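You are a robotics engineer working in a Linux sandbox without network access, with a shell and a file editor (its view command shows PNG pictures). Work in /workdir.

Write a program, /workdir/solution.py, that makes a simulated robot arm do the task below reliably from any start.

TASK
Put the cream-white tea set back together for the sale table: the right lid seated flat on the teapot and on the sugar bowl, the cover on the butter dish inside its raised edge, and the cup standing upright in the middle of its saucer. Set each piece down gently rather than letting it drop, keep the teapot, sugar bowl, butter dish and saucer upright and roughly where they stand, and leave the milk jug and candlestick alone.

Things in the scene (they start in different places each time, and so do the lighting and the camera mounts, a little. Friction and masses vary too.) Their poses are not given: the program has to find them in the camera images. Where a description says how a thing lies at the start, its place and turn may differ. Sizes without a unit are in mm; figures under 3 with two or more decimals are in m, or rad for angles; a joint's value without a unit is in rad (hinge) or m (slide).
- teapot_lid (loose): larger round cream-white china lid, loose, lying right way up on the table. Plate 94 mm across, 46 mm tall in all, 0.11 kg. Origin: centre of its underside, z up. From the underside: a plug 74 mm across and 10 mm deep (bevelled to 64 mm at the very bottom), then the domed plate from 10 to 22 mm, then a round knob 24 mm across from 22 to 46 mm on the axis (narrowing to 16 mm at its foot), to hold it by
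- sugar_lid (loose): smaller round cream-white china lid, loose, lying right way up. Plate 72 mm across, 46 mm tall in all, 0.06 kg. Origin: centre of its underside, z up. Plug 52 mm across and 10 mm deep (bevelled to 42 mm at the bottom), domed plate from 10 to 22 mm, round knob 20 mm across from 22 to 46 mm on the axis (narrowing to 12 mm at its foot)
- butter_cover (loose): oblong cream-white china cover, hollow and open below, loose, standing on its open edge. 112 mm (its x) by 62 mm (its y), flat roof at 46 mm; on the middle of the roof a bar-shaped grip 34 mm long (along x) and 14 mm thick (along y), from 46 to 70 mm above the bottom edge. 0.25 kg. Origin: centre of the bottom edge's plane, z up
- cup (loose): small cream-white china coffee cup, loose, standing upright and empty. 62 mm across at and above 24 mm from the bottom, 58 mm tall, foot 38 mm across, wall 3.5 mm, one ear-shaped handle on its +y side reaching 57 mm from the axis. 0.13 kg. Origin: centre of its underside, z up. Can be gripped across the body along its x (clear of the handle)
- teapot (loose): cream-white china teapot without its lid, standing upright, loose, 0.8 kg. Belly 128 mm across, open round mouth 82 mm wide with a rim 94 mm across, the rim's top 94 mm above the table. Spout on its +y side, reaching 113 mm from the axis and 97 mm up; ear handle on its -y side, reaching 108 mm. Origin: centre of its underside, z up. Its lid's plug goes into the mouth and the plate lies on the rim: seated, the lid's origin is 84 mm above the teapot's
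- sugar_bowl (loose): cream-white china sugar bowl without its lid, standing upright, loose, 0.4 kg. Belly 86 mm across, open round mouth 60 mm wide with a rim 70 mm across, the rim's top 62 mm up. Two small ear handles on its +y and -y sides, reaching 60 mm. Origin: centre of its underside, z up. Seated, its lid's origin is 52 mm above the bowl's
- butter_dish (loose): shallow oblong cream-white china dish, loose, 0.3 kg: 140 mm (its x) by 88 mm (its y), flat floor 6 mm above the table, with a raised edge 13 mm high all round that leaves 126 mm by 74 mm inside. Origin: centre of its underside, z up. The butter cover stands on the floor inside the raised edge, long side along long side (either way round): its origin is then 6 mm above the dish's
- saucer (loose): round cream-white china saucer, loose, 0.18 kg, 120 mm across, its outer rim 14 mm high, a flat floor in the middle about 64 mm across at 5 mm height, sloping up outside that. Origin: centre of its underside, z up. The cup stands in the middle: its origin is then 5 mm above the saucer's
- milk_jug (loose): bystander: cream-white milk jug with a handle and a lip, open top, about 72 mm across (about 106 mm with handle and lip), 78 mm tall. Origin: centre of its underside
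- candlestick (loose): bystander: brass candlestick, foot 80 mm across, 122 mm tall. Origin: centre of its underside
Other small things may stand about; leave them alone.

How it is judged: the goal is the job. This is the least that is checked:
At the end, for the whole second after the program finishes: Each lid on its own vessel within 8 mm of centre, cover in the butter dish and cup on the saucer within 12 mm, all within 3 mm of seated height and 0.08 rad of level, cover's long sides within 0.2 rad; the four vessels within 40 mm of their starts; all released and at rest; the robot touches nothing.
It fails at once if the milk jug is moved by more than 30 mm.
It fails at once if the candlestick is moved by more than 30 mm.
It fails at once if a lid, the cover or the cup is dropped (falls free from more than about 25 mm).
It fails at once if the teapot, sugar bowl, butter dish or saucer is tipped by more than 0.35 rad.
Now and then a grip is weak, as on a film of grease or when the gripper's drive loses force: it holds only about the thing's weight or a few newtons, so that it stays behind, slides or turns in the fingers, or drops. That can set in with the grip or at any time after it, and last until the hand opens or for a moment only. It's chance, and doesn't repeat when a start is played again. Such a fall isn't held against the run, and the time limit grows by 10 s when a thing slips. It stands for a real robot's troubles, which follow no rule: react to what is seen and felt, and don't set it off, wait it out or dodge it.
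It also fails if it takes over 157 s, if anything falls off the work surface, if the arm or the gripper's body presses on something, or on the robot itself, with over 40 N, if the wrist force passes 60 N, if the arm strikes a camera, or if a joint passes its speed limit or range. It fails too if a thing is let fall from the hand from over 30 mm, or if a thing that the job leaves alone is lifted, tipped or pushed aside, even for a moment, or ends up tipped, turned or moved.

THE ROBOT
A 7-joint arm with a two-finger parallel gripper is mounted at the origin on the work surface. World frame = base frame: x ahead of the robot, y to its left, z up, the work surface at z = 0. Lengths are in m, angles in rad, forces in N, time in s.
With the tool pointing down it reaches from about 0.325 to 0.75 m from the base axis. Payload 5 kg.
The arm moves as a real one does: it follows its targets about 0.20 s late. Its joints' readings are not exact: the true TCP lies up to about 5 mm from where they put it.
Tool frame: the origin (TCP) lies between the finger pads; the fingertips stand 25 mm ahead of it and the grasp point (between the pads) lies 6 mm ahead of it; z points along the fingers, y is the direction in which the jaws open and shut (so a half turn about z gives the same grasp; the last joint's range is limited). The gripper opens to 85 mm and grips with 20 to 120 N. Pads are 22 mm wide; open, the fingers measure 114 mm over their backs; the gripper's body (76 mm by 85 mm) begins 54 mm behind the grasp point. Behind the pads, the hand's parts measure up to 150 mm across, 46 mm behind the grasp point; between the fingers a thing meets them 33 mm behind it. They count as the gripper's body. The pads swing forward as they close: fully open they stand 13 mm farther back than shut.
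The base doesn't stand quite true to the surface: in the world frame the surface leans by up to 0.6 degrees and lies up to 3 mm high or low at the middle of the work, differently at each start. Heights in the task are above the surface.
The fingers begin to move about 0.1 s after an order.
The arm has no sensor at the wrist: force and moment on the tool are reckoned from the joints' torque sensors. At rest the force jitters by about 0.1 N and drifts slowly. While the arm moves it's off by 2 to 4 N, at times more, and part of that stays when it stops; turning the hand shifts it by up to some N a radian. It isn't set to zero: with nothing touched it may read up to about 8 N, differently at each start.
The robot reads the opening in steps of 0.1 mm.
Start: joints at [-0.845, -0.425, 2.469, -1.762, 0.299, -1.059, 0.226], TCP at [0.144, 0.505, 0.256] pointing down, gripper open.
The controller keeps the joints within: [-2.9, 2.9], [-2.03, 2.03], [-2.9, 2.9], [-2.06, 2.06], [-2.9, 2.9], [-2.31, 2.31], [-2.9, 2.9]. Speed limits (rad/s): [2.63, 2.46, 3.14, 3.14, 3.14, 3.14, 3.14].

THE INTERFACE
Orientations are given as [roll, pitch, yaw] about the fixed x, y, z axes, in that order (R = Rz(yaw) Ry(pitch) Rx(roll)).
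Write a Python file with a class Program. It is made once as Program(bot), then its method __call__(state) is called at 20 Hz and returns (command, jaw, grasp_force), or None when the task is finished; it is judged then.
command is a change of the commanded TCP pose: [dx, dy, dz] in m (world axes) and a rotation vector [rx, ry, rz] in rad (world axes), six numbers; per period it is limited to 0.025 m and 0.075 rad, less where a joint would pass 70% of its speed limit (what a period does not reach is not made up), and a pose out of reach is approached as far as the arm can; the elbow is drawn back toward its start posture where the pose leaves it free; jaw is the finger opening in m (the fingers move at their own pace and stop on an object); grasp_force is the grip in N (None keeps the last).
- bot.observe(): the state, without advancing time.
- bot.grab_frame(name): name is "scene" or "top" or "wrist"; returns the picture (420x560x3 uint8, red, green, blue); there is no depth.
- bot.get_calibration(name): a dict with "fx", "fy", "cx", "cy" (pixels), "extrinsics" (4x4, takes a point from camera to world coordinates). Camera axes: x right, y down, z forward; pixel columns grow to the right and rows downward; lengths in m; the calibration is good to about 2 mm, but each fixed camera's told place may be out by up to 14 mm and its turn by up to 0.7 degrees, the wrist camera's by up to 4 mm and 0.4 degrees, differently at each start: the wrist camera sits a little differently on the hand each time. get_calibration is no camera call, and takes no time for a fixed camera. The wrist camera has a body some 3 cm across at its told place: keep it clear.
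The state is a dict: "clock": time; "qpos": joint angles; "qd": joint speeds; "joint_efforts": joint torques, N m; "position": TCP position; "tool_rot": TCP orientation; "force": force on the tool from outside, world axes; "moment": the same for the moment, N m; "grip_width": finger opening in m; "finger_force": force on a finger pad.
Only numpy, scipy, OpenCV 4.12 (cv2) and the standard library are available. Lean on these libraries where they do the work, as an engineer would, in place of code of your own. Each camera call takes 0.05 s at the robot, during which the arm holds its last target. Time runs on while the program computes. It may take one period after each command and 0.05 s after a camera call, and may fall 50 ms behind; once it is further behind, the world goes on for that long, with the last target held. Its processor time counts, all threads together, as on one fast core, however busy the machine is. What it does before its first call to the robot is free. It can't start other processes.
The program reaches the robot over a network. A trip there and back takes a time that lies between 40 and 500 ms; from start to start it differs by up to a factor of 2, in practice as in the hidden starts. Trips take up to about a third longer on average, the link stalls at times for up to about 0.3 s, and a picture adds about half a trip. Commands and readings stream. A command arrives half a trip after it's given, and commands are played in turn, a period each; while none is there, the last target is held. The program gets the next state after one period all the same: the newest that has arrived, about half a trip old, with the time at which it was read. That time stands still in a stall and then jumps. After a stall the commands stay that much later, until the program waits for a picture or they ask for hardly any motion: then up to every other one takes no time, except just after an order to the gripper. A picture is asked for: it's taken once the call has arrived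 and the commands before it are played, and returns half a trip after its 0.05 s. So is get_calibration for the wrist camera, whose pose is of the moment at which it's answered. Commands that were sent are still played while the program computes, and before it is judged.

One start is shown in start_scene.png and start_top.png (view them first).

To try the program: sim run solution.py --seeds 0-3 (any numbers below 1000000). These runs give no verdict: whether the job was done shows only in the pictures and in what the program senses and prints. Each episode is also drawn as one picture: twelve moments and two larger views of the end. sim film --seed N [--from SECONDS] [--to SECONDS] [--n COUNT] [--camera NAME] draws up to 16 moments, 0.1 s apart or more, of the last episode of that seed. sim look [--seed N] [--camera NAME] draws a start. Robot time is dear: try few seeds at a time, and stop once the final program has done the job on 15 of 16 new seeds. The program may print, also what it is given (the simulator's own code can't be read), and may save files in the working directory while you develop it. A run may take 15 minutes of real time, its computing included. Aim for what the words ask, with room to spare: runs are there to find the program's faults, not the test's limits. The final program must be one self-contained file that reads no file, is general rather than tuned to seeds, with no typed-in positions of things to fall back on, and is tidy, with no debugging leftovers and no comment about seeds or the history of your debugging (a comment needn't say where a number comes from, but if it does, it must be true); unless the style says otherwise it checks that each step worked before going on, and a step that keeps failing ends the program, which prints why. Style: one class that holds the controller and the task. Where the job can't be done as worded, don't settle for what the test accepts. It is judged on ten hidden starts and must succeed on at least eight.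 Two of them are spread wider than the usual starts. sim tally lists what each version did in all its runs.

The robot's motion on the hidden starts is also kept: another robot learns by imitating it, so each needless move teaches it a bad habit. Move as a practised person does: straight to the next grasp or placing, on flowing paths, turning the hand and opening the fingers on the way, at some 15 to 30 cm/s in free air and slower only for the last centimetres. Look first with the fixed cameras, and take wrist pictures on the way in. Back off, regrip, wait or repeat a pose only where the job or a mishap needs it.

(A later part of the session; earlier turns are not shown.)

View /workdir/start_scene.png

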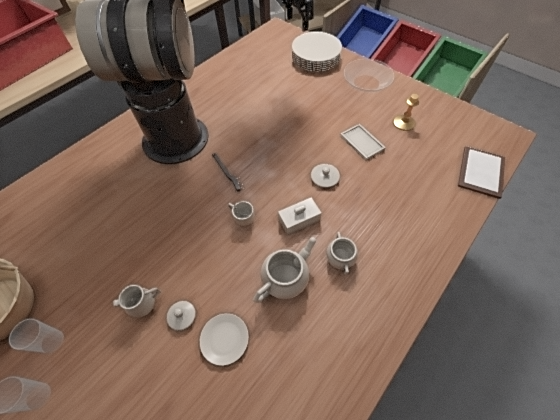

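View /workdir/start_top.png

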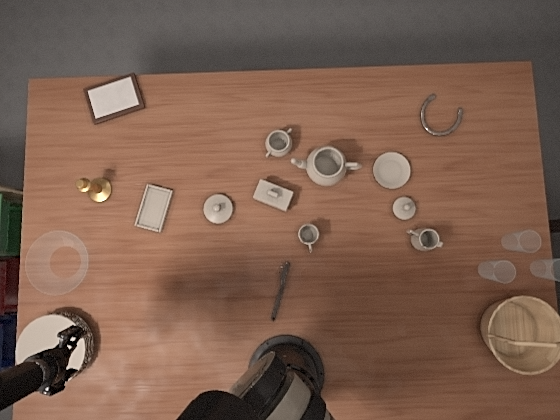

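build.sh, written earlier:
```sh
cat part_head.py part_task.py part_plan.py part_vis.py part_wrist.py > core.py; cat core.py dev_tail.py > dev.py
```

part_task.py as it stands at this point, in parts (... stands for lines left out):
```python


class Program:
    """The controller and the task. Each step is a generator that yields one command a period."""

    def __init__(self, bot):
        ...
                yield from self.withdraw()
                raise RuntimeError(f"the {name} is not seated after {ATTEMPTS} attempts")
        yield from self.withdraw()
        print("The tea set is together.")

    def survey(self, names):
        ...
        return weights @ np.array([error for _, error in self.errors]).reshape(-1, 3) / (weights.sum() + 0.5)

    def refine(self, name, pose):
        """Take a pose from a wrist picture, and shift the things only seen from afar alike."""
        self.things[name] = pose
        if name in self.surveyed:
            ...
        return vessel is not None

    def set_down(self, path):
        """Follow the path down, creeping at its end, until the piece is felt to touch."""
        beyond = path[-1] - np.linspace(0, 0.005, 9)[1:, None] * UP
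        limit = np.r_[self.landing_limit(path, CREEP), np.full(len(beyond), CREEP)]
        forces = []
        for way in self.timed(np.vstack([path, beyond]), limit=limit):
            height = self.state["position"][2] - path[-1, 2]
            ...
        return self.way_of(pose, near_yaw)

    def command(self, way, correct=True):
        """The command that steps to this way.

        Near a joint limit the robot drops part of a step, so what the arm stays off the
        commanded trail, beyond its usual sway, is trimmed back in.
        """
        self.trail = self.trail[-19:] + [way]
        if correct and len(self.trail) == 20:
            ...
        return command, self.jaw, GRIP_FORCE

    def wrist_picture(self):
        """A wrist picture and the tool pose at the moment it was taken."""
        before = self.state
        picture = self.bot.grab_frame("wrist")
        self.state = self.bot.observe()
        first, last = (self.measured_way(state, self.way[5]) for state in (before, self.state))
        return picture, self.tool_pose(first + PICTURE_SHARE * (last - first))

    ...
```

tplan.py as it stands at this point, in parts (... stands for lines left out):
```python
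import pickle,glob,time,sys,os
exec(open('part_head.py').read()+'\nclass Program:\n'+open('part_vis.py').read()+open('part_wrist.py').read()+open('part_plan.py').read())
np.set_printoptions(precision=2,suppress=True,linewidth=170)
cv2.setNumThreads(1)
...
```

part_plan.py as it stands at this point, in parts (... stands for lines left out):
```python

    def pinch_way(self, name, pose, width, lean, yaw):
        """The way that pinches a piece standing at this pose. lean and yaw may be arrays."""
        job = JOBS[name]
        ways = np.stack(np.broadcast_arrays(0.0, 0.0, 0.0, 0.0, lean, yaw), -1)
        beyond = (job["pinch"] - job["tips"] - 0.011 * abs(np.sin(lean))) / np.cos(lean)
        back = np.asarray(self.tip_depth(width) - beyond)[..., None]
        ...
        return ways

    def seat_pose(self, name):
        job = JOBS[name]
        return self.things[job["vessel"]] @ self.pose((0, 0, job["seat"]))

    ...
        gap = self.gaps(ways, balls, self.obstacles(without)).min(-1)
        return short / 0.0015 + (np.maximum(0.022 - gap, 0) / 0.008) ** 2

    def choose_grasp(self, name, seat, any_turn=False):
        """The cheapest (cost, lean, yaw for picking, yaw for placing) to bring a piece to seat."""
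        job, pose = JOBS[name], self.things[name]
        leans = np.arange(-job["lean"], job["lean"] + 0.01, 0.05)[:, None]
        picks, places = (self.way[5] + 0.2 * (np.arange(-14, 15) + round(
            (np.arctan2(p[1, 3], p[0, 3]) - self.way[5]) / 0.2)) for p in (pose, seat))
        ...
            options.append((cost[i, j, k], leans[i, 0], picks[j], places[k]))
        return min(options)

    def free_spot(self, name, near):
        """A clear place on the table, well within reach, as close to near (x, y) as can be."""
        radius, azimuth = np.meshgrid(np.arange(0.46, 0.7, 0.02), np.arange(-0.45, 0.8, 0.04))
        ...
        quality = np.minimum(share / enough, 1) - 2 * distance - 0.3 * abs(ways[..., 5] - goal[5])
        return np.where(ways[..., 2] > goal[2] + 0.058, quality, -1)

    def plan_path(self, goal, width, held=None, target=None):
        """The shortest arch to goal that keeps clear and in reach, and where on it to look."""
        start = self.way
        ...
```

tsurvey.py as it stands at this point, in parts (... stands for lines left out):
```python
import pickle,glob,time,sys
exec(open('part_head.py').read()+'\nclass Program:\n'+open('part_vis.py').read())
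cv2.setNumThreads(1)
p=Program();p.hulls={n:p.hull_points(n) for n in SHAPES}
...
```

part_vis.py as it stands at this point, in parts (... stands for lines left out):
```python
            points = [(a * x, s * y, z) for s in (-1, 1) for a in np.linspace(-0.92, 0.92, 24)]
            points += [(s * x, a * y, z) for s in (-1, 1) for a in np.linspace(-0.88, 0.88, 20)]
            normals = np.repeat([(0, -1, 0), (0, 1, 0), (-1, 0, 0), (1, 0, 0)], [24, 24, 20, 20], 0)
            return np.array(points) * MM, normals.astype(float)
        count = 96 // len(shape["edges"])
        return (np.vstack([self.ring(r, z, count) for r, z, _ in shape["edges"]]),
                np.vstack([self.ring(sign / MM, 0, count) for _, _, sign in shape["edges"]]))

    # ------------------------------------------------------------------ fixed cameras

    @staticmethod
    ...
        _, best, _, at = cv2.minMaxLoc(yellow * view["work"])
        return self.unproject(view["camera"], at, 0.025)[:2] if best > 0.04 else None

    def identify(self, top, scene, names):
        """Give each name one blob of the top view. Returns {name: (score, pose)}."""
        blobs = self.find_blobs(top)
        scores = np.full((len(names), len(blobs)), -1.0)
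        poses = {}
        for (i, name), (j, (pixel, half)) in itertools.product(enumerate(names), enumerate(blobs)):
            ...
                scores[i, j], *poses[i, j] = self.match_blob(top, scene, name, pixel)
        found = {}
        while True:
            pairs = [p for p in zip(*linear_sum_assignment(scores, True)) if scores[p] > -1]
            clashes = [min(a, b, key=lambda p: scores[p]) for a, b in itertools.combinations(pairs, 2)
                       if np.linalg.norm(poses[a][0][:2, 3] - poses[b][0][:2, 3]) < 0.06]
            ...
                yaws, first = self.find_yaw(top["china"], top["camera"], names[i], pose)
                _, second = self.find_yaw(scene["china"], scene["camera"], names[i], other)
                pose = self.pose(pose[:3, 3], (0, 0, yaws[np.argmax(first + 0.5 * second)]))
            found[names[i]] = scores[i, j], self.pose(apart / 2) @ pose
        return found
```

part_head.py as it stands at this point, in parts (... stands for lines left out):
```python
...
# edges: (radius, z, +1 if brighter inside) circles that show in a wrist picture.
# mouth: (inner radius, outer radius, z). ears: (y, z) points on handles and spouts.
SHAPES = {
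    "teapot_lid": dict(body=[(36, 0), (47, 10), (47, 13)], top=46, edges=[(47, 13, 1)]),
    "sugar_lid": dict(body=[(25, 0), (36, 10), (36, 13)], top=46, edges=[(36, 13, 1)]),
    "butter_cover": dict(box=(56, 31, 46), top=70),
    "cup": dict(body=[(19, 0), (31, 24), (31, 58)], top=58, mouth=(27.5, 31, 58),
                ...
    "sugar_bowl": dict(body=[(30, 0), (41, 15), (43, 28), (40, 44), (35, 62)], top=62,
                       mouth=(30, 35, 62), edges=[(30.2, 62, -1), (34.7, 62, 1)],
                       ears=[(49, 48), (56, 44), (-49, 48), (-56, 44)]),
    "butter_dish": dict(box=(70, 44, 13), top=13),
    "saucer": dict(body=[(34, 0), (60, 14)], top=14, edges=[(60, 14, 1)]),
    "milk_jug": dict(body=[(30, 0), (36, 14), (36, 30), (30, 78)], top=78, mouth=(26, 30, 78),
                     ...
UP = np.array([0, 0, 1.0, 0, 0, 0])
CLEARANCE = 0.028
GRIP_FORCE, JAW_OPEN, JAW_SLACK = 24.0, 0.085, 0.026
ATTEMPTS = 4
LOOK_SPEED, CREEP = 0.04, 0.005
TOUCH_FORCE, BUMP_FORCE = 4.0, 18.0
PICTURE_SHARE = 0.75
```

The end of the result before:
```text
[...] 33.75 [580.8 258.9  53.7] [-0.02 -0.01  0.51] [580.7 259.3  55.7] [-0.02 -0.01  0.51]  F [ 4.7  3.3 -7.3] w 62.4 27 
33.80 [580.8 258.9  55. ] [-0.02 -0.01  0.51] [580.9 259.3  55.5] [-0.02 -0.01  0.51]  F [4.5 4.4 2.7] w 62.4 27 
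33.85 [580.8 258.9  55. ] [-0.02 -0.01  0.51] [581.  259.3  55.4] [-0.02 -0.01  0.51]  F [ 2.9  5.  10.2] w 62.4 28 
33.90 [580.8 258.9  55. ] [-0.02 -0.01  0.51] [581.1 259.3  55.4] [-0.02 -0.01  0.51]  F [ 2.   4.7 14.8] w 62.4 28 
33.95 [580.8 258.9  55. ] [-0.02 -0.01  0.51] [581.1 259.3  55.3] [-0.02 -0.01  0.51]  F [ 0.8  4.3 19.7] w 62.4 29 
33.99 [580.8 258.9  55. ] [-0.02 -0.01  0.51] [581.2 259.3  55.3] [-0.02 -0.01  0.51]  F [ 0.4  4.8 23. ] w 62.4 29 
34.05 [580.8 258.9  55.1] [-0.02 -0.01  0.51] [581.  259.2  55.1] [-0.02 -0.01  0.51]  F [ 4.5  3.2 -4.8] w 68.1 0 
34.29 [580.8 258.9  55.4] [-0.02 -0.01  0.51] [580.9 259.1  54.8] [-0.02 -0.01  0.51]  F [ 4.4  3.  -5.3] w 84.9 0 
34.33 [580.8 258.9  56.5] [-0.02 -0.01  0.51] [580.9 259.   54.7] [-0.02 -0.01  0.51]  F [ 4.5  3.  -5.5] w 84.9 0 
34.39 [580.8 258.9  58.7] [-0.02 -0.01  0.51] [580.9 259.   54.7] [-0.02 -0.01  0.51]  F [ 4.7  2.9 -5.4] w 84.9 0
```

```bash
cd /workdir; cat > ttime.py <<'E'
import pickle,glob,sys,rd
exec(open('core.py').read())
np.set_printoptions(precision=2,suppress=True,linewidth=170)
p=Program(None)
for f in sorted(glob.glob('data/p1*')):
    d=pickle.load(open(f,'rb'));p.lens=d['wrist_cal'];tl=lambda s:p.tool_pose(p.measured_way(s,0))
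    p.mount=np.linalg.inv(tl(d['st']))@p.lens['extrinsics'];p.calibrate_mount(d['wrist'],d['st']['grip_width'])
    top,sc=(p.read_view(d[n],d[n+'_cal']) for n in ('top','scene'));F=p.identify(top,sc,list(SHAPES))
    for a,b in zip(d['pics'][::2],d['pics'][1::2]):
        n=min(p.edges,key=lambda n:np.linalg.norm(F[n][1][:2,3]-b['st']['position'][:2]));m=p.hand_mask(b['st']['grip_width'])
        T,ag,_=p.fit_piece(n,b['im'],tl(b['st']),m,F[n][1],.028,.004)
        if a['k']>=len(d['log']):continue
        s0=d['log'][a['k']][0];w0,w1=p.measured_way(s0,0),p.measured_way(a['st'],0);r=[]
        for sh in (.5,1):
            T2,ag2,_=p.fit_piece(n,a['im'],p.tool_pose(w0+sh*(w1-w0)),m,T,.028,.004);r.append((T2-T)[:3,3]*1e3)
        u=r[1]-r[0];k=-r[0]@u/(u@u)
        print(n,'dt %.3f'%(a['st']['clock']-s0['clock']),'move %.1f'%(np.linalg.norm(u)*2),'share %.2f'%(.5+.5*k),'res',r[0]+k*u,ag2)
d=rd.load('25741');o=[]
for pc in [d['pics'][i] for i in (4,5,7,8,13,14)]:
    p.mount=pc['mount'];o.append((pc['im'][...,::-1]*(0.55+0.45*p.hand_mask(pc['st']['grip_width'])[...,None])+30).clip(0,255).astype(np.uint8))
cv2.imwrite('m.png',np.vstack([np.hstack(o[:3]),np.hstack(o[3:])]))
print([round(pc['st']['clock']-pc['before']['clock'],3) for pc in d['pics']],[round(np.linalg.norm(pc['st']['position']-pc['before']['position'])*1e3,1) for pc in d['pics']])
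E
python3 ttime.py
```

View /workdir/m.png

```text
butter_cover dt 0.208 move 19.1 share 0.73 res [ 0.25  0.26 -0.01] 1.0
saucer dt 0.183 move 22.1 share 0.63 res [-0.07  0.29  0.24] 1.0
cup dt 0.192 move 14.6 share 0.64 res [ 0.   -0.   -0.31] 0.9047619047619048
sugar_bowl dt 0.200 move 18.0 share 0.67 res [ 0.06  0.06 -0.36] 0.9375
sugar_lid dt 0.192 move 27.6 share 0.62 res [ 0.11 -0.43  0.23] 1.0
teapot dt 0.183 move 24.2 share 0.59 res [-0.04 -0.44  1.4 ] 0.7910447761194029
butter_dish dt 0.200 move 16.5 share 0.63 res [-0.73  0.15 -0.82] 1.0
teapot_lid dt 0.225 move 32.4 share 0.67 res [-0.25 -0.75 -0.43] 1.0
teapot_lid dt 0.200 move 22.2 share 0.83 res [-0.64  1.16 -0.68] 1.0
sugar_bowl dt 0.267 move 28.1 share 0.80 res [ 0.35  0.78 -0.29] 0.96875
teapot_lid dt 0.250 move 38.3 share 0.67 res [-0.21 -0.02  0.11] 1.0
teapot dt 0.242 move 24.6 share 0.73 res [-0.16 -0.12 -0.03] 0.8625
cup dt 0.242 move 34.7 share 0.69 res [ 0.16 -0.44 -0.04] 0.9895833333333334
butter_dish dt 0.258 move 40.9 share 0.71 res [0.16 0.21 0.08] 1.0
sugar_lid dt 0.242 move 21.7 share 0.74 res [-0.97  1.18 -0.16] 0.9846153846153847
butter_cover dt 0.275 move 20.0 share 0.66 res [0.16 0.16 0.3 ] 1.0
saucer dt 0.250 move 18.3 share 0.68 res [0.18 0.01 0.52] 1.0
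saucer dt 0.233 move 30.5 share 0.69 res [-0.08  0.45 -0.59] 1.0
[0.233, 0.467, 0.658, 0.192, 0.192, 0.258, 0.183, 0.192, 0.217, 0.192, 0.35, 0.4, 0.617, 0.475, 0.183] [np.float64(0.0), np.float64(0.0), np.float64(0.0), np.float64(11.9), np.float64(14.8), np.float64(0.4), np.float64(15.4), np.float64(14.9), np.float64(0.5), np.float64(17.6), np.float64(36.7), np.float64(0.8), np.float64(50.2), np.float64(47.1), np.float64(0.3)]
```

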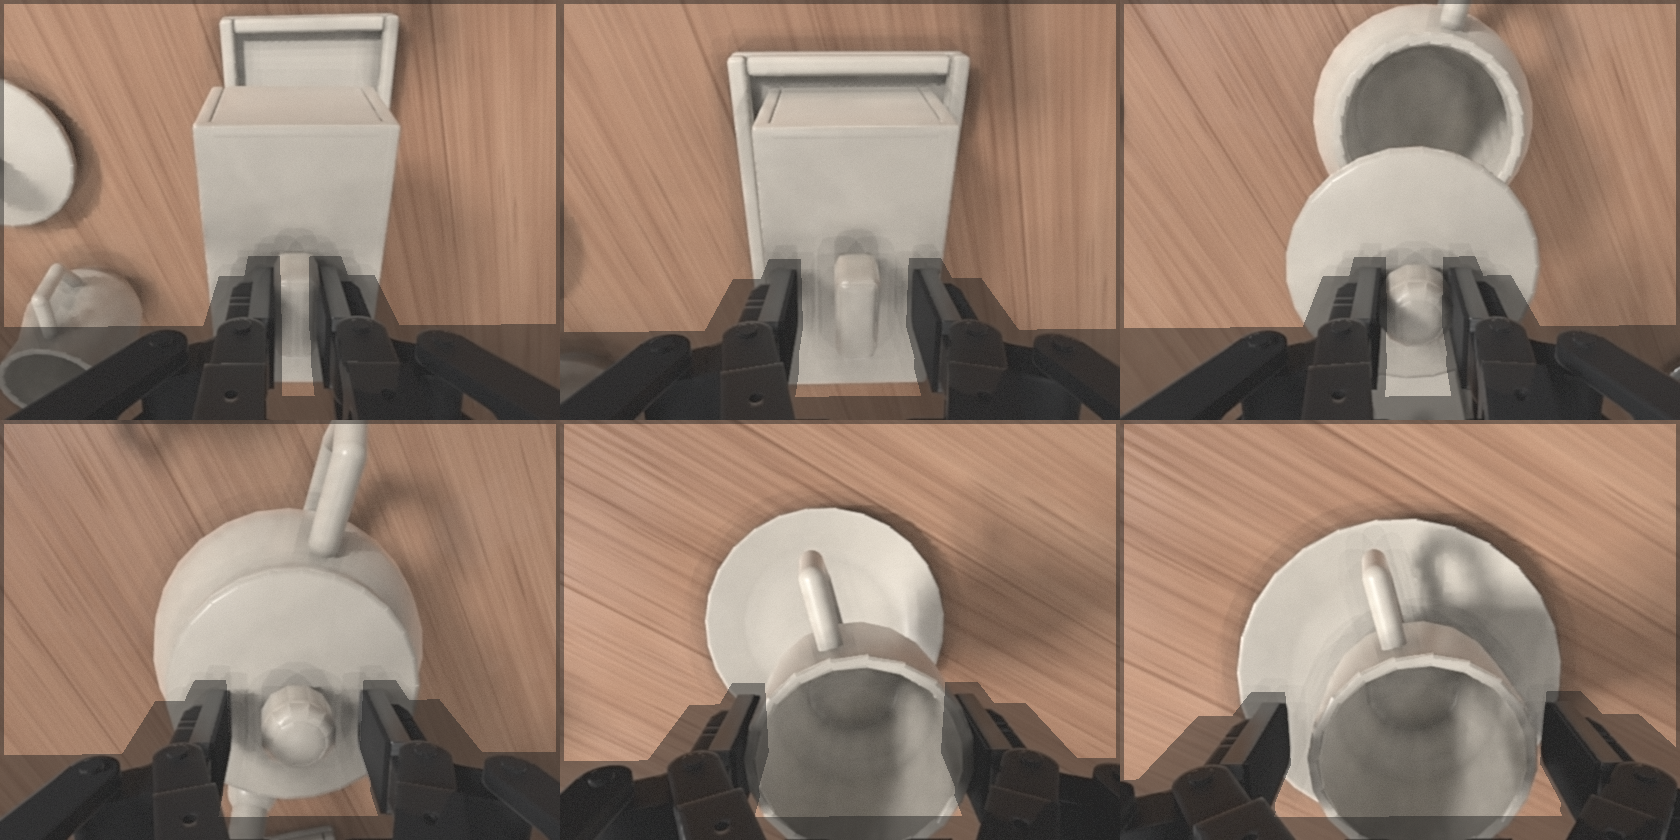

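```bash
cd /workdir; cat > part_task.py <<'E'


class Program:
    """The controller and the task. Each step is a generator that yields one command a period."""

    def __init__(self, bot):
        cv2.setNumThreads(1)
        self.bot = bot
        self.hulls = {name: self.hull_points(name) for name in SHAPES}
        self.edges = {name: self.edge_points(name) for name in SHAPES if name != "milk_jug"}
        self.things = {}    # the best known pose of everything on the table
        self.surveyed = {}  # fixed-camera poses of the things that no wrist picture has refined
        self.errors = []    # places, and how far the fixed cameras were out there
        self.unsure = set()  # pieces that may have moved since they were last seen
        self.state = self.way = self.home = self.sent = self.lens = self.mount = None
        self.trail = []     # the ways last commanded
        self.trim = np.zeros(6)
        self.jaw = JAW_OPEN
        self.picture_time = np.inf
        self.steps = self.run()

    def __call__(self, state):
        self.state = state
        try:
            return next(self.steps, None)
        except RuntimeError as reason:
            print(f"Stopped at {state['clock']:.1f} s: {reason}.")
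            return None

    # ------------------------------------------------------------------ the task

    def run(self):
        self.home = self.way = self.measured_way(self.state, 0.0)
        self.sent = self.tool_pose(self.way)
        self.lens = self.bot.get_calibration("wrist")
        self.mount = np.linalg.inv(self.sent) @ self.lens["extrinsics"]
        self.calibrate_mount(self.grab("wrist"), self.state["grip_width"])
        self.survey(SHAPES)
        for name in self.job_order():
            yield from self.put_on(name)
        while self.unsure:
            yield from self.put_on(min(self.unsure))
        yield from self.rise(0.08)
        print("The tea set is together.")

    def put_on(self, name):
        """Bring one piece to its seat, trying again after each mishap."""
        for attempt in range(ATTEMPTS + 1):
            if name in self.unsure:
                yield from self.find_again(name)
            if self.is_seated(name):
                return
            if attempt < ATTEMPTS:
                trouble = yield from self.transfer(name)
                if trouble:
                    print(f"{self.state['clock']:.1f} s, {name}: {trouble}.")
        yield from self.rise(0.08)
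        raise RuntimeError(f"the {name} is not on its seat after {ATTEMPTS} attempts")

    def is_seated(self, name):
        pose, seat = self.things[name], self.seat_pose(name)
        off = (pose - seat)[:3, 3]
        askew = name == "butter_cover" and abs(self.wrap(self.yaw_of(pose) - self.yaw_of(seat), np.pi)) > 0.15
        return (np.hypot(*off[:2]) < JOBS[name]["centred"] and abs(off[2]) < SEAT_HEIGHT
                and pose[2, 2] > np.cos(SEAT_TILT) and not askew)

    def transfer(self, name):
        """Pick a piece and place it. Returns what went wrong, if anything did."""
        spot, lean, pick_yaw, place_yaw = self.choose_route(name)
        self.note("grasp", name, spot is not None, lean, pick_yaw, place_yaw)
        trouble = yield from self.approach(name, lean, pick_yaw)
        if trouble:
            return trouble
        grip = yield from self.close_on(name)
        if grip is None:
            self.unsure.add(name)
            yield from self.rise(0.08)
            return "the fingers did not get a firm hold"
        return (yield from self.deliver(name, grip, spot, place_yaw))

    def approach(self, name, lean, yaw):
        """Bring the open fingers around a piece, correcting by a picture on the way in."""
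        pose = self.things[name]
        width = self.grip_width(name, pose, yaw)
        opening = min(width + JAW_SLACK, JAW_OPEN)
        start = self.way
        path, look = self.plan_path(self.pinch_way(name, pose, width, lean, yaw), opening,
                                    target=(name, pose, 0.8))
        for way in self.timed(path[:look + 1], LOOK_SPEED):
            if np.linalg.norm(way[:3] - start[:3]) > 0.06 or np.linalg.norm(way[:3] - path[look, :3]) < 0.04:
                self.jaw = opening
            yield self.command(way)
        picture, tool = self.wrist_picture()
        seen = self.locate(name, picture, tool, self.hand_mask(self.state["grip_width"]))
        if seen is None:
            self.unsure.add(name)
            return "it is not where it was expected"
        self.refine(name, seen)
        if name == "butter_cover":
            yaw += self.wrap(self.yaw_of(seen) - self.yaw_of(pose), np.pi)
        elif name == "cup" and abs(self.wrap(yaw - self.yaw_of(seen) - np.pi / 2, np.pi)) > 0.95:
            return "its handle is in the fingers' way"
        goal = self.pinch_way(name, seen, width, lean, yaw)
        path = self.bent(path[look:], goal)
        calm = self.state["force"]
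        for way in [*self.timed(path, limit=self.landing_limit(path, 0.04)), *[goal] * 40]:
            yield self.command(way)
            if np.linalg.norm(self.state["force"] - calm) > BUMP_FORCE:
                self.way = self.measured_way(self.state, yaw)
                break
            if self.distance(self.measured_way(self.state, yaw), goal) < 0.0055:
                self.way = goal
                return None
        self.unsure.add(name)
        yield from self.rise(0.08)
        return "the hand could not get down to it"

    def close_on(self, name):
        """Close the fingers. Returns the piece's pose in the tool frame, or None with them open."""
        pose, goal, opening = self.things[name], self.way, self.jaw
        width = self.grip_width(name, pose, goal[5])
        self.jaw = 0.0
        for tick in range(24):
            # The pads swing forward as they tighten; easing up keeps them from pressing down.
            yield self.command(goal + np.clip(tick - 1, 0, 6) * 0.0004 * UP, correct=False)
            if self.state["finger_force"] > 0.6 * GRIP_FORCE or self.state["grip_width"] < width - 0.006:
                break
        self.note("closed", name, self.state["grip_width"], self.state["finger_force"])
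        if abs(self.state["grip_width"] - width) < 0.004 and self.state["finger_force"] > 0.6 * GRIP_FORCE:
            grip = np.linalg.inv(self.tool_pose(self.measured_way(self.state, goal[5]))) @ pose
            pinch = self.apply(grip, np.array([0, 0, JOBS[name]["pinch"]]))
            return self.pose((0, -pinch[1], 0)) @ grip
        yield from self.open_to(opening)
        return None

    def deliver(self, name, grip, spot, yaw):
        """Carry the held piece to its vessel (or to a spot on the table) and set it down."""
        vessel = JOBS[name]["vessel"] if spot is None else None
        width = self.state["grip_width"]
        any_turn = name != "butter_cover" or not vessel
        for _ in range(ATTEMPTS):
            seat = self.seat_pose(name) if vessel else spot
            path, look = self.plan_path(self.place_way(grip, seat, yaw, any_turn), width, (name, grip),
                                        (vessel, self.things[vessel], 0.55) if vessel else None)
            if not (yield from self.carry(self.timed(path[:look + 1], LOOK_SPEED), name, grip, width)):
                return "it slipped out of the fingers"
            picture, tool = self.wrist_picture()
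            grip = self.locate_held(name, picture, grip)
            if vessel:
                seen = self.locate(vessel, picture, tool, self.hand_mask(width, (name, grip)))
                if seen is None:
                    if not (yield from self.look_around(vessel, name, grip, width)):
                        return "it slipped out of the fingers"
                    continue
                self.refine(vessel, seen)
                seat = self.seat_pose(name)
            goal = self.place_way(grip, seat, yaw, any_turn)
            height = yield from self.set_down(self.bent(path[look:], goal), name, grip, width)
            if height is None:
                return "it slipped out of the fingers"
            if height < SEAT_HEIGHT or not vessel:
                break
            print(f"{self.state['clock']:.1f} s, {name}: it touched {height / MM:.0f} mm too high.")
        yield from self.let_go(name, grip, width)
        if vessel and not self.is_seated(name):
            self.unsure.add(name)
            return "it does not look seated"
        return None

    def carry(self, ways, name, grip, width):
        """Follow the ways. False, with the hand stopped and open, if the piece is lost."""
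        for way in ways:
            yield self.command(way)
            if self.state["grip_width"] < width - SLIP_WIDTH:
                yield from self.after_slip(name, grip, width)
                return False
        return True

    def after_slip(self, name, grip, width):
        """Come to a stop, open the hand, and note where the piece should have come down."""
        fell = self.tool_pose(self.measured_way(self.state, self.way[5])) @ grip
        self.things[name] = self.pose((*fell[:2, 3], self.survey_error(fell[:2, 3])[2]),
                                      (0, 0, self.yaw_of(fell)))
        self.unsure |= {other for other in JOBS
                        if np.linalg.norm(self.things[other][:2, 3] - fell[:2, 3]) < 0.11}
        step = self.trail[-1] - self.trail[-2]
        step[2] = max(step[2], 0)
        self.jaw = min(width + JAW_SLACK, JAW_OPEN)
        for share in np.linspace(0.85, 0, 7):
            yield self.command(self.way + share * step)

    def look_around(self, vessel, name, grip, width):
        """Find a vessel again from higher up, with the piece still in the hand."""
        back = self.way + 0.07 * UP - 0.04 * np.r_[np.cos(self.way[5]), np.sin(self.way[5]), 0, 0, 0, 0]
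        if not (yield from self.carry(self.timed(np.linspace(self.way, back, 41)), name, grip, width)):
            return False
        picture, tool = self.wrist_picture()
        seen = self.locate(vessel, picture, tool, self.hand_mask(width, (name, grip)), reach=0.06)
        if seen is None:
            yield from self.deliver(name, grip, self.free_spot(name, self.way[:2]), self.way[5])
            yield from self.rise(0.08)
            raise RuntimeError(f"the wrist camera does not find the {vessel}")
        self.refine(vessel, seen)
        return True

    def set_down(self, path, name, grip, width):
        """Follow the path down, creeping at its end, until the piece is felt to touch.

        Returns how far above the path's end that was, or None if the piece slipped out.
        """
        beyond = path[-1] - np.linspace(0, 0.006, 13)[1:, None] * UP
        limit = np.r_[self.landing_limit(path, CREEP), np.full(len(beyond), CREEP)]
        ways = self.timed(np.vstack([path, beyond]), limit=limit)
        forces = []
        for way in [*ways, *[ways[-1]] * 8]:
            height = self.state["position"][2] - path[-1, 2]
            forces.append(self.state["force"][2])
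            threshold = TOUCH_FORCE + np.interp(height, (0.004, 0.015), (0, 4))
            if len(forces) > 8 and forces[-1] - np.median(forces[-9:-2]) > threshold:
                break
            if self.state["grip_width"] < width - SLIP_WIDTH:
                yield from self.after_slip(name, grip, width)
                return None
            yield self.command(way, correct=height > 0.008)
        self.note("touch", (self.state["position"] - path[-1, :3]) * 1000, (self.way - path[-1])[2] * 1000)
        self.way = self.way + (self.state["position"][2] + 0.0005 - self.way[2]) * UP
        return height

    def let_go(self, name, grip, width):
        """Open the fingers, and see in a picture that the piece stays as it was set down."""
        pose = self.tool_pose(self.measured_way(self.state, self.way[5])) @ grip
        yield from self.open_to(min(width + JAW_SLACK, JAW_OPEN))
        picture, tool = self.wrist_picture()
        camera, mask = self.wrist_camera(tool), self.hand_mask(self.jaw)
        seen, agree, visible = self.fit_outline(
            self.whiteness(picture), camera, mask, self.edges_from(camera, name, pose), pose,
            (0.002, 0.002, 0.0005, 0.008, 0.008, 0.02 * ("box" in SHAPES[name])), (5, 4, 3))
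        self.note("seat", name, (seen - self.seat_pose(name))[:3, 3] * 1000, np.arccos(seen[2, 2]), agree, visible)
        self.things[name] = seen
        if agree < 0.4:
            self.unsure.add(name)

    def open_to(self, opening):
        """Open the fingers, returning as soon as they have begun to part."""
        closed, self.jaw = self.state["grip_width"], opening
        for _ in range(20):
            yield self.command(self.way, correct=False)
            if self.state["grip_width"] > closed + 0.001:
                break

    def rise(self, height):
        for way in self.timed(self.way + np.linspace(0, height, 41)[:, None] * UP):
            yield self.command(way)

    def move_to(self, goal):
        for way in self.timed(self.plan_path(goal, self.jaw, arch=False)[0]):
            yield self.command(way)

    def find_again(self, name):
        """Look for a piece from here, then from above its last place, then with the fixed cameras."""
        self.unsure.remove(name)
        if self.way[2] > self.things[name][2, 3] + 0.11 and self.search_for(name):
            return
        yield from self.move_to(self.viewpoint(name))
        if self.search_for(name):
            return
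        yield from self.move_to(self.home)
        self.survey([name])
        yield from self.move_to(self.viewpoint(name))
        if not self.search_for(name):
            raise RuntimeError(f"the {name} is not to be found standing the right way up")

    # ------------------------------------------------------------------ the controller

    def measured_way(self, state, near_yaw):
        pose = self.pose(state["position"])
        pose[:3, :3] = Rotation.from_euler("xyz", state["tool_rot"]).as_matrix()
        return self.way_of(pose, near_yaw)

    @staticmethod
    def distance(way, other):
        return np.linalg.norm((way - other) * LEVER)

    def command(self, way, correct=True):
        """The command that steps to this way.

        Near a joint limit the robot drops part of a step. So what the arm stays off the
        commanded trail, beyond its usual sway, is trimmed back in.
        """
        self.trail = self.trail[-19:] + [way]
        if correct and len(self.trail) == 20:
            trail = np.array(self.trail) * LEVER
            step = np.diff(trail, axis=0)
            offset = self.measured_way(self.state, way[5]) * LEVER - trail[:-1]
            along = np.clip((offset * step).sum(1) / ((step ** 2).sum(1) + 1e-12), 0, 1)
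            offset -= along[:, None] * step
            size = np.linalg.norm(offset, axis=1)
            sway = 0.002 + 0.6 * np.linalg.norm(step, axis=1).max()
            if size.min() > 0.05:
                raise RuntimeError("the arm cannot follow its path")
            if size.min() > sway:
                self.trim -= 0.1 * (1 - sway / size.min()) * offset[np.argmin(size)] / LEVER
        self.way = way
        pose = self.tool_pose(way + self.trim)
        turn = cv2.Rodrigues(pose[:3, :3] @ self.sent[:3, :3].T)[0].ravel()
        command = np.r_[(pose - self.sent)[:3, 3], turn]
        self.sent = pose
        return command, self.jaw, GRIP_FORCE

    def grab(self, camera):
        asked = self.bot.observe()["clock"]
        picture = self.bot.grab_frame(camera)
        self.state = self.bot.observe()
        self.picture_time = min(self.picture_time, self.state["clock"] - asked)
        return picture

    def wrist_picture(self):
        """A wrist picture and the tool pose at the moment it was taken.

        The arm is still settling, so that pose lies between the readings before and after.
        If the link stalled meanwhile there is no telling where, and the picture is taken again.
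        """
        for _ in range(3):
            before = self.state
            picture = self.grab("wrist")
            first, last = (self.measured_way(state, self.way[5]) for state in (before, self.state))
            stalled = self.state["clock"] - before["clock"] > 1.3 * self.picture_time + 0.06
            self.note("pic", self.state["clock"] - before["clock"], self.distance(first, last) * 1000) if stalled else 0
            if not stalled or self.distance(first, last) < 0.005:
                break
        return picture, self.tool_pose(first + PICTURE_SHARE * (last - first))

    # ------------------------------------------------------------------ finding things

    def survey(self, names):
        """Find the named pieces with the fixed cameras."""
        views = [self.read_view(self.grab(name), self.bot.get_calibration(name)) for name in ("top", "scene")]
        standing = [pose[:2, 3] for name, pose in self.things.items() if name not in names]
        found = self.identify(*views, list(names), standing)
        missing = set(names) - found.keys() - {"milk_jug"}
        if missing:
            raise RuntimeError(f"the fixed cameras do not show the {' or the '.join(sorted(missing))}")
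        candlestick = self.find_candlestick(views[0])
        if candlestick is not None:
            found["candlestick"] = self.pose((*candlestick, 0))
        self.surveyed.update(found)
        self.correct_surveyed()

    def survey_error(self, xy):
        """How far the fixed cameras should be out at a place, by the wrist pictures so far."""
        weights = np.array([1 / (0.02 + np.sum((at - xy) ** 2)) for at, _ in self.errors])
        return weights @ np.array([error for _, error in self.errors]).reshape(-1, 3) / (weights.sum() + 0.5)

    def correct_surveyed(self):
        for name, rough in self.surveyed.items():
            self.things[name] = self.pose(self.survey_error(rough[:2, 3])) @ rough

    def refine(self, name, pose):
        """Take a pose from a wrist picture, and shift the things only seen from afar alike."""
        self.things[name] = pose
        if name in self.surveyed:
            error = (pose - self.surveyed.pop(name))[:3, 3]
            if np.linalg.norm(error) < 0.035:
                self.errors.append((pose[:2, 3], error))
                self.correct_surveyed()

    def fit_piece(self, name, image, camera, mask, guesses, reach, tilt):
        """The best fit near any of the guessed poses, as fit_outline returns it."""
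        rough = self.search_outline(image, camera, mask, self.edges[name], guesses, reach)
        return self.fit_outline(image, camera, mask, self.edges_from(camera, name, rough), rough,
                                (0.005, 0.005, 0.005, tilt, tilt, 0.05 * ("box" in SHAPES[name])))

    def locate(self, name, picture, tool, mask, reach=0.028):
        """The pose of a piece that stands about where it is thought to, or None."""
        pose, camera = self.things[name], self.wrist_camera(tool)
        turns = np.linspace(-0.15, 0.15, 7) if "box" in SHAPES[name] else [0]
        guesses = [pose @ self.pose((0, 0, z), (0, 0, turn)) for z in (-0.005, 0, 0.005) for turn in turns]
        seen, agree, visible = self.fit_piece(name, self.whiteness(picture), camera, mask, guesses, reach, 0.004)
        self.note("locate", name, (seen - pose)[:3, 3] * 1000, seen[2, 3] * 1000, self.yaw_of(seen) - self.yaw_of(pose), agree, visible)
        if agree < (0.5 if "mouth" in SHAPES[name] else 0.65) or visible < 0.2 or abs(seen[2, 3] - pose[2, 3]) > 0.015:
            return None
        return self.with_handle(picture, camera, mask, seen) if name == "cup" else seen

    def with_handle(self, picture, camera, mask, pose):
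        """The cup's pose, turned to where a wrist picture clearly shows its handle."""
        red = self.redness(picture)
        china = np.clip((0.7 * np.percentile(red[mask], 70) - red) / 0.02, -1, 1) * mask
        yaws, scores = self.find_yaw(china, camera, "cup", pose)
        self.note("handle", scores.max(), self.wrap(yaws[np.argmax(scores)] - self.yaw_of(pose)))
        if scores.max() < 1.0:
            return pose
        return pose @ self.pose((0, 0, 0), (0, 0, yaws[np.argmax(scores)] - self.yaw_of(pose)))

    def locate_held(self, name, picture, grip):
        """The held piece's pose in the tool frame: it may have slid or swung between the pads."""
        image, camera = self.whiteness(picture), self.wrist_camera(np.eye(4))
        mask = self.hand_mask(self.state["grip_width"])
        seen, agree, visible = self.fit_piece(name, image, camera, mask, [grip], 0.003, 0.012)
        self.note("held", name, (seen - grip)[:3, 3] * 1000, grip[:3, :3] @ Rotation.from_matrix(grip[:3, :3].T @ seen[:3, :3]).as_rotvec(), agree, visible)
        if agree > 0.7:
            return seen
        pinch = self.apply(grip, np.array([0, 0, JOBS[name]["pinch"]]))
        guesses = [self.pose(pinch - slid * grip[:3, 2], (0, swung, 0)) @ self.pose(-pinch) @ grip
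                   for slid in np.arange(0, 0.025, 0.004) for swung in np.linspace(-0.36, 0.36, 9)]
        moved, better, _ = self.fit_piece(name, image, camera, mask, guesses, 0.005, 0.04)
        self.note("held2", name, (moved - grip)[:3, 3] * 1000, grip[:3, :3] @ Rotation.from_matrix(grip[:3, :3].T @ moved[:3, :3]).as_rotvec(), better)
        if better > max(agree + 0.15, 0.55):
            return moved
        return seen if agree > 0.45 else grip

    def search_for(self, name):
        """Search a whole wrist picture for a piece, on its seat or lying about. True if found."""
        picture, tool = self.wrist_picture()
        image, camera = self.whiteness(picture), self.wrist_camera(tool)
        mask = self.hand_mask(self.state["grip_width"])
        last, seat = self.things[name], self.seat_pose(name)
        level = self.survey_error(last[:2, 3])[2]
        turns = np.arange(0, np.pi, np.pi / 30) if "box" in SHAPES[name] else [0]
        searches = [([self.pose((*last[:2, 3], level + 0.003), (0, 0, turn)) for turn in turns], 0.12),
                    ([self.pose((0, 0, z)) @ seat for z in (0, 0.005)], 0.015)]
        others = [pose[:2, 3] for other, pose in self.things.items()
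                  if other not in (name, JOBS[name]["vessel"]) and BULK[other][-1][3] > 20]
        fits = []
        for guesses, reach in searches:
            seen, agree, visible = self.fit_piece(name, image, camera, mask, guesses, reach, 0.05)
            self.note("search", name, seen[:3, 3] * 1000, np.arccos(seen[2, 2]), agree, visible)
            if (agree > 0.65 and visible > 0.6 and -0.012 < seen[2, 3] - guesses[0][2, 3] < 0.02
                    and np.linalg.norm(others - seen[:2, 3], axis=1).min() > 0.04):
                fits.append((agree, seen))
        if fits:
            seen = max(fits, key=lambda fit: fit[0])[1]
            self.surveyed.pop(name, None)
            self.things[name] = self.with_handle(picture, camera, mask, seen) if name == "cup" else seen
        return bool(fits)
E
python3 - <<'E'
s=open('part_plan.py').read()
s=s.replace('''    def free_spot(''','''    def choose_route(self, name):
        """(spot, lean, yaw for picking, yaw for placing). spot is None for the direct way.

        Where no one grasp reaches both ends, the piece is first set down at a spot between.
        """
        start, seat = self.things[name], self.seat_pose(name)
        cost, *direct = self.choose_grasp(name, start, seat)
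        self.note("cost", cost)
        if cost > 12:
            spot = self.free_spot(name, (start[:2, 3] + seat[:2, 3]) / 2)
            first, *grasp = self.choose_grasp(name, start, spot, any_turn=True)
            turned = spot @ self.pose((0, 0, 0), (0, 0, self.yaw_of(start) + grasp[2] - grasp[1]))
            if max(first, self.choose_grasp(name, turned, seat)[0]) < cost - 6:
                return spot, *grasp
        return None, *direct

    def viewpoint(self, name):
        """A way in reach from which the wrist camera looks down on a piece's last known place."""
        leans = np.arange(-0.3, 0.45, 0.1)[:, None]
        yaws = self.way[5] + np.arange(-10, 11) * 0.3
        ways = self.pinch_way(name, self.things[name], self.jaw, leans, yaws)
        ways[..., :3] -= 0.15 * self.rotations(ways)[..., 2]
        cost = self.reach(ways)[1] / 0.002 + 3 * abs(leans) + abs(yaws - self.way[5])
        return ways[np.unravel_index(np.argmin(cost), cost.shape)]

    def place_way(self, grip, seat, yaw, any_turn):
        """The way, turned about like yaw, that stands the held piece level on the seat."""
        turn = yaw - self.way_of(np.linalg.inv(grip), 0.0)[5]
        if not any_turn:
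            turn += self.wrap(self.yaw_of(seat) - turn, np.pi)
        return self.way_of(self.pose(seat[:3, 3], (0, 0, turn)) @ np.linalg.inv(grip), yaw)

    def free_spot(''')
s=s.replace("def choose_grasp(self, name, seat, any_turn=False):","def choose_grasp(self, name, pose, seat, any_turn=False):").replace("job, pose = JOBS[name], self.things[name]\n        leans","job = JOBS[name]\n        leans")
s=s.replace("to bring a piece to seat","to bring a piece from pose to seat")
a=s.index('    def plan_path');b=s.index('    def timed')
s=s[:a]+'''    def plan_path(self, goal, width, held=None, target=None, arch=True):
        """The shortest curve to goal that keeps clear and in reach, and where on it to look."""
        start = self.way
        middle = (start + goal)[:2]
        outward = middle / np.linalg.norm(middle)
        bulges = np.array([outward * out + (0, left) for out in (0, 0.03, 0.06, 0.1, 0.15, 0.22, -0.04)
                           for left in (0, 0.04, 0.08, 0.14)])
        short = self.reach(self.curves(start, goal, 0.1, 0.1, 0, bulges, 26))[1]
        bulge = bulges[np.argmin(30 * short.mean(1) + np.linalg.norm(bulges, axis=1) / 4)]

        balls = self.hand_balls(width, held)
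        cylinders = np.vstack([self.obstacles(held[:1] if held else ()), (0, 0, 2.0, 0.025)])
        heights = np.array([0, 0.03, 0.06, 0.1, 0.15])
        hemmed_in = self.gaps(start, balls, cylinders).min() < 0.015
        shapes = np.array(list(itertools.product(heights + 0.07 * hemmed_in, heights + 0.07 * arch,
                                                 (0, 0.04, 0.09) if target else (0,))))
        paths = self.curves(start, goal, *shapes.T, bulge, 31)
        aside = np.linalg.norm(paths[0, :, None, :2] - cylinders[:, :2], axis=-1).min(0) - cylinders[:, 2]
        gaps = self.gaps(paths, balls, cylinders[aside < 0.2])
        wanted = np.minimum(CLEARANCE, np.minimum(*(
            gaps[:, [i]] + 1.2 * np.linalg.norm(paths[..., :2] - end[:2], axis=-1)[..., None]
            for i, end in ((0, start), (-1, goal)))))
        cost = np.linalg.norm(np.diff(paths[..., :3], axis=1), axis=-1).sum(1)
        cost += 6000 * (np.maximum(wanted - gaps, 0) ** 2).max((1, 2))
        cost += 8 * self.reach(paths[:, ::2])[1].max(1)
        if target:
            mask = self.hand_mask(width, held)
            mask[:35] = mask[:, :35] = mask[:, -35:] = False
            cost -= 0.5 * self.view_quality(paths[:, 8:], goal, target, mask).max(1)
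        path = self.curves(start, goal, *shapes[np.argmin(cost)], bulge, 201)
        if target:
            return path, 50 + np.argmax(self.view_quality(path[50:-10], goal, target, mask))
        return path, np.flatnonzero(np.linalg.norm(path[:, :3] - goal[:3], axis=1) > 0.04).max(initial=50)

    @staticmethod
    def bent(path, goal):
        """The path, eased sideways early on so that it ends at goal."""
        s = np.r_[0, np.cumsum(np.linalg.norm(np.diff(path[:, :3], axis=0), axis=1))]
        share = np.minimum(s / (0.65 * s[-1]), 1)[:, None]
        return path + (goal - path[-1]) * share ** 2 * (3 - 2 * share)

    @staticmethod
    def landing_limit(path, last_speed):
        """Speed limits that slow a path down over its last centimetres."""
        return np.minimum(last_speed + 4.5 * np.maximum(path[:, 2] - path[-1, 2] - 0.0005, 0), SPEED)

'''+s[b:]
open('part_plan.py','w').write(s)

s=open('part_vis.py').read()
s=s.replace('''    def identify(self, top, scene, names):
        """Give each name one blob of the top view. Returns {name: (score, pose)}."""
        blobs = self.find_blobs(top)
''','''    def identify(self, top, scene, names, taken):
        """Give each name one blob of the top view, away from the taken places: {name: pose}."""
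        blobs = [blob for blob in self.find_blobs(top) if all(
            np.linalg.norm(self.unproject(top["camera"], blob[0], 0.03)[:2] - xy) > 0.04 for xy in taken)]
''').replace("if scores[p] > -1]","if scores[p] > 0.3]").replace("found[names[i]] = scores[i, j], self.pose","found[names[i]] = self.pose")
s=s.replace('''            return np.array(points) * MM, normals.astype(float)
''','''            points = np.array(points) * MM
            if "inside" in shape:
                inner = points[::2] * (*(np.array(shape["inside"]) / (x, y)), 1)
                return np.vstack([points, inner]), np.vstack([normals, -normals[::2]])
            return points, normals
''')
s=s.replace('''    # ------------------------------------------------------------------ fixed''','''    def edges_from(self, camera, name, pose):
        """A piece's edges as a camera sees them: a lid's near side is outlined by its lower edge."""
        points, normals = self.edges[name]
        eye = self.apply(np.linalg.inv(pose), camera["extrinsics"][:3, 3])
        near = ((eye - points) * normals).sum(1) > 0
        return points - np.outer(near, (0, 0, SHAPES[name].get("skirt", 0) * MM)), normals

    # ------------------------------------------------------------------ fixed''')
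open('part_vis.py','w').write(s)
s=open('part_head.py').read()
s=s.replace("edges=[(47, 13, 1)]","edges=[(46.8, 14, 1)], skirt=4").replace("edges=[(36, 13, 1)]","edges=[(35.9, 14, 1)], skirt=4").replace("box=(70, 44, 13), top=13","box=(70, 44, 13), inside=(63, 37), top=13")
s=s.replace("0.04, 0.005","0.04, 0.004").replace("TOUCH_FORCE, BUMP_FORCE = 4.0, 18.0","TOUCH_FORCE, BUMP_FORCE = 2.5, 18.0\nSLIP_WIDTH = 0.005\nSEAT_HEIGHT, SEAT_TILT = 0.004, 0.07").replace("0.75\n","0.68\n") .replace("1.2, 0.68","1.2, 0.75").replace("ATTEMPTS = 4","ATTEMPTS = 5")
open('part_head.py','w').write(s)
E
grep -n "SHARE\|ACCELERATION =" part_head.py; sh build.sh; sim run dev.py --seeds 1-4
```

```text
76:SPEED, TURN_RATE, JOINT_RATE, ACCELERATION = 0.28, 1.3, 1.2, 0.75
86:PICTURE_SHARE = 0.68
seed 1: ran (36.23 s, 0.23 s of it while the program computed)
  peaks (forces smoothed over 0.04 s; joint_speed as a share of its limit): {'wrist_N': 27.46, 'joint_speed': 0.31}
  printed:
    tag 46952
      0.8 cost 0.200
      0.8 grasp teapot_lid False -0.000 0.893 0.893
      3.6 locate teapot_lid [-2.701 -8.541  0.621] 0.621 -0.000 1.000 0.865
      5.1 closed teapot_lid 0.023 22.781
      7.0 held teapot_lid [-2.52  -0.801  3.61 ] [-0.   -0.02 -0.  ] 0.866 0.698
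      7.0 locate teapot [ 2.204 -0.305 -3.872] -3.266 0.000 0.807 0.594
      9.1 touch [ 0.227  0.276 -1.146] -2.914
      9.6 seat teapot_lid [-0.184 -0.349 -0.342] 0.011 0.735 0.708
      9.6 cost 0.660
      9.6 grasp cup False 0.050 0.093 0.093
     11.5 locate cup [-1.384 -1.469 -0.779] -2.213 -0.000 0.990 1.000
     11.5 handle 1.8 0.000
     13.0 closed cup 0.063 19.455
     15.4 held cup [ 0.678 -0.045 -0.848] [-0.001 -0.001  0.   ] 0.735 0.354
     15.4 locate saucer [-0.084  1.371  0.85 ] -1.108 -0.000 1.000 0.656
     17.2 touch [ 0.15   0.232 -0.673] -2.419
     17.8 seat cup [ 0.144 -0.001 -0.764] 0.001 0.600 0.677
     17.8 cost 0.366
     17.8 grasp butter_cover False 0.000 0.845 0.905
     19.6 locate butter_cover [-3.279 -3.666 -1.908] -3.519 0.003 1.000 0.852
     21.1 closed butter_cover 0.014 27.558
     22.8 held butter_cover [ 2.348 -0.333 -0.267] [-0.001  0.001  0.005] 0.957 0.534
     22.8 locate butter_dish [ 0.717 -1.777 -2.996] -5.221 -0.005 0.883 0.583
     24.5 touch [0.151 0.186 0.74 ] -1.152
     25.0 seat butter_cover [-1.753  1.957  1.293] 0.005 0.976 0.477
     25.0 cost 1.110
     25.0 grasp sugar_lid False 0.250 0.106 0.106
     27.4 locate sugar_lid [4.02 0.92 4.26] 1.660 -0.000 0.948 1.000
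     28.9 closed sugar_lid 0.019 23.694
     31.5 held sugar_lid [-2.664 -0.257  6.77 ] [-0.007 -0.001  0.002] 0.714 0.656
     31.5 locate sugar_bowl [ 2.019 -2.334 -0.456] -1.451 0.000 0.870 0.719
     33.3 touch [-0.027  0.168 -0.462] -1.771
     33.8 seat sugar_lid [-0.062  0.106 -0.684] 0.009 0.714 0.729
    The tea set is together.
    trim [0. 0. 0. 0. 0. 0.]
seed 2: ran (37.86 s, 0.25 s of it while the program computed)
  peaks (forces smoothed over 0.04 s; joint_speed as a share of its limit): {'wrist_N': 55.45, 'joint_speed': 0.31}
  printed:
    tag 19805
      0.7 cost 0.300
      0.7 grasp sugar_lid False 0.100 1.293 1.293
      3.2 locate sugar_lid [ -6.626 -10.015   0.682] 0.682 0.000 1.000 0.906
      4.7 closed sugar_lid 0.019 23.307
      6.5 held sugar_lid [-1.734 -0.115  0.683] [ 0.     0.006 -0.   ] 0.852 0.635
      6.5 locate sugar_bowl [-1.672 -9.396 -2.168] -1.507 -0.000 1.000 0.594
      7.9 touch [0.141 0.361 2.741] -0.482
      8.3 seat sugar_lid [ 0.199 -0.53   2.582] 0.009 0.954 0.677
      8.3 cost 3.415
      8.3 grasp butter_cover False 0.450 -0.453 1.238
     11.1 locate butter_cover [-1.156  6.846  0.073] 0.169 0.035 1.000 1.000
     12.6 closed butter_cover 0.013 27.388
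     15.9 held butter_cover [ 1.301 -0.059  1.239] [-0.002 -0.014 -0.006] 0.857 0.636
     15.9 locate butter_dish [ 0.258 12.377  1.525] 1.502 0.019 0.893 0.568
     18.1 touch [ 0.269  0.108 -0.283] -2.315
     18.8 seat butter_cover [ 1.158 -0.056  0.406] 0.005 0.754 0.693
     18.8 cost 0.000
     18.8 grasp teapot_lid False -0.000 1.251 1.251
     20.8 pic 0.350 43.052
     21.0 locate teapot_lid [-1.459 -4.707 -3.547] -2.681 -0.000 1.000 0.948
     22.5 closed teapot_lid 0.023 23.010
     24.2 held teapot_lid [-0.222 -0.181  0.989] [0.001 0.    0.   ] 0.955 0.698
     24.2 locate teapot [-3.585 -5.355 -3.966] -4.698 0.000 0.780 0.615
     25.8 touch [ 0.094 -0.013  2.145] -0.726
     26.4 seat teapot_lid [ 0.136 -0.31   2.186] 0.002 0.928 0.719
     26.4 cost 1.600
     26.4 grasp cup False 0.200 -0.349 -0.149
     28.8 pic 0.358 39.819
     29.0 locate cup [ 2.648  0.885 -0.562] -2.582 0.000 0.823 1.000
     29.0 handle 1.8 -0.087
     30.5 closed cup 0.062 22.313
     33.1 pic 0.425 57.794
     33.3 held cup [ 0.845 -0.601 -0.167] [ 0.003  0.001 -0.001] 0.769 0.406
     33.3 locate saucer [-3.371  1.412 -0.746] -2.478 -0.000 1.000 0.729
     34.8 touch [0.272 0.167 1.478] -1.207
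     35.5 seat cup [-0.049  0.018  1.581] 0.001 0.559 0.708
    The tea set is together.
    trim [0. 0. 0. 0. 0. 0.]
seed 3: stopped at 18.36 s: the force at the wrist passed 60 N (18.36 s, 0.17 s of it while the program computed)
  peaks (forces smoothed over 0.04 s; joint_speed as a share of its limit): {'wrist_N': 60.88, 'joint_speed': 0.4}
  printed:
    tag 78154
      0.6 cost 1.050
      0.6 grasp sugar_lid False 0.200 0.293 0.293
      3.3 locate sugar_lid [-5.809  1.787 -3.536] -3.536 0.000 1.000 1.000
      4.7 closed sugar_lid 0.019 24.379
      6.9 held sugar_lid [-0.042 -0.23   0.265] [ 0.002  0.003 -0.   ] 0.562 0.667
      6.9 held2 sugar_lid [ 2.844 -0.471  0.637] [ 0.023  0.153 -0.007] 0.828
      6.9 locate sugar_bowl [-2.077 -1.367  0.824] -2.540 0.000 0.933 0.625
      8.7 touch [0.216 1.239 3.945] -0.637
      9.1 seat sugar_lid [2.517 1.27  3.656] 0.005 0.699 0.760
      9.1 cost 2.238
      9.1 grasp butter_cover False -0.250 -0.573 -1.903
     11.7 locate butter_cover [-0.217 -3.25  -1.316] -4.241 -0.029 1.000 0.830
     13.2 closed butter_cover 0.013 27.118
     16.9 held butter_cover [ 0.154 -0.775 -3.829] [ 0.     0.003 -0.008] 0.750 0.500
     16.9 locate butter_dish [ 0.845 12.459 -2.383] -5.623 -0.008 0.980 0.386
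     18.3 touch [0.979 0.614 3.853] -0.023
seed 4: ran (40.15 s, 0.28 s of it while the program computed)
  peaks (forces smoothed over 0.04 s; joint_speed as a share of its limit): {'wrist_N': 35.52, 'joint_speed': 0.54}
  printed:
    tag 49676
      0.8 cost 0.000
      0.8 grasp sugar_lid False -0.000 1.293 1.293
      3.4 locate sugar_lid [ 2.892 -4.09   3.349] 3.349 0.000 1.000 0.875
      5.2 closed sugar_lid 0.019 23.443
      6.9 pic 0.375 42.588
      7.1 held sugar_lid [-4.014 -0.672  4.111] [-0.002  0.008  0.   ] 0.897 0.604
      7.1 locate sugar_bowl [ 1.496 -2.805 -3.986] -0.700 0.000 0.676 0.708
      9.0 touch [ 0.176  0.38  -0.5  ] -2.326
      9.6 seat sugar_lid [ 0.676  0.055 -0.809] 0.005 0.919 0.646
      9.6 cost 0.344
      9.6 grasp teapot_lid False -0.050 1.093 1.093
     12.2 locate teapot_lid [ 2.802  2.693 -1.018] 0.848 0.000 1.000 0.917
     13.7 closed teapot_lid 0.023 22.951
     15.7 held teapot_lid [-3.309 -0.942  0.738] [-0.     0.001 -0.   ] 0.709 0.573
     15.7 locate teapot [ 5.145  1.548 -2.609] -1.355 0.000 0.548 0.646
     17.5 touch [0.04  0.227 0.243] -1.582
     18.1 seat teapot_lid [ 0.466 -0.487  0.162] 0.002 0.818 0.458
     18.1 cost 0.402
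     18.1 grasp cup False -0.000 0.293 0.293
     20.2 locate cup [ 2.827 -0.128  0.327] 0.821 -0.000 0.990 1.000
     20.2 handle 0.672742 0.087
     21.8 closed cup 0.062 20.116
     23.5 held cup [-0.314 -0.21  -0.524] [ 0.001 -0.     0.   ] 0.786 0.292
     23.5 locate saucer [-0.196  0.498 -0.962] -0.484 0.000 1.000 0.677
     25.0 touch [0.257 0.054 1.131] -1.016
     25.6 seat cup [-0.117  0.075  0.67 ] 0.002 0.625 0.583
     25.6 cost 6.208
     25.6 grasp butter_cover False -0.400 -3.142 -0.785
     29.4 locate butter_cover [ 5.046 -0.362  2.3  ] 2.707 -0.018 1.000 0.977
     31.0 closed butter_cover 0.033 25.004
     33.8 held butter_cover [0.776 0.422 0.723] [ 0.     0.001 -0.002] 0.960 0.568
     33.8 locate butter_dish [ 1.848 -3.689 -1.793] -0.624 -0.002 1.000 0.598
     36.6 touch [-3.093  2.094  0.886] -4.544
     37.5 pic 0.550 5.484
     37.8 seat butter_cover [-4.043  2.081  0.557] 0.002 0.975 0.455
    The tea set is together.
    trim [ 0. -0.  0.  0. -0.  0.]
seed 1 drawn, picture: /workdir/pics/film_26_1.png
seed 2 drawn, picture: /workdir/pics/film_26_2.png
seed 3 drawn, picture: /workdir/pics/film_26_3.png
seed 4 drawn, picture: /workdir/pics/film_26_4.png
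4 run
```

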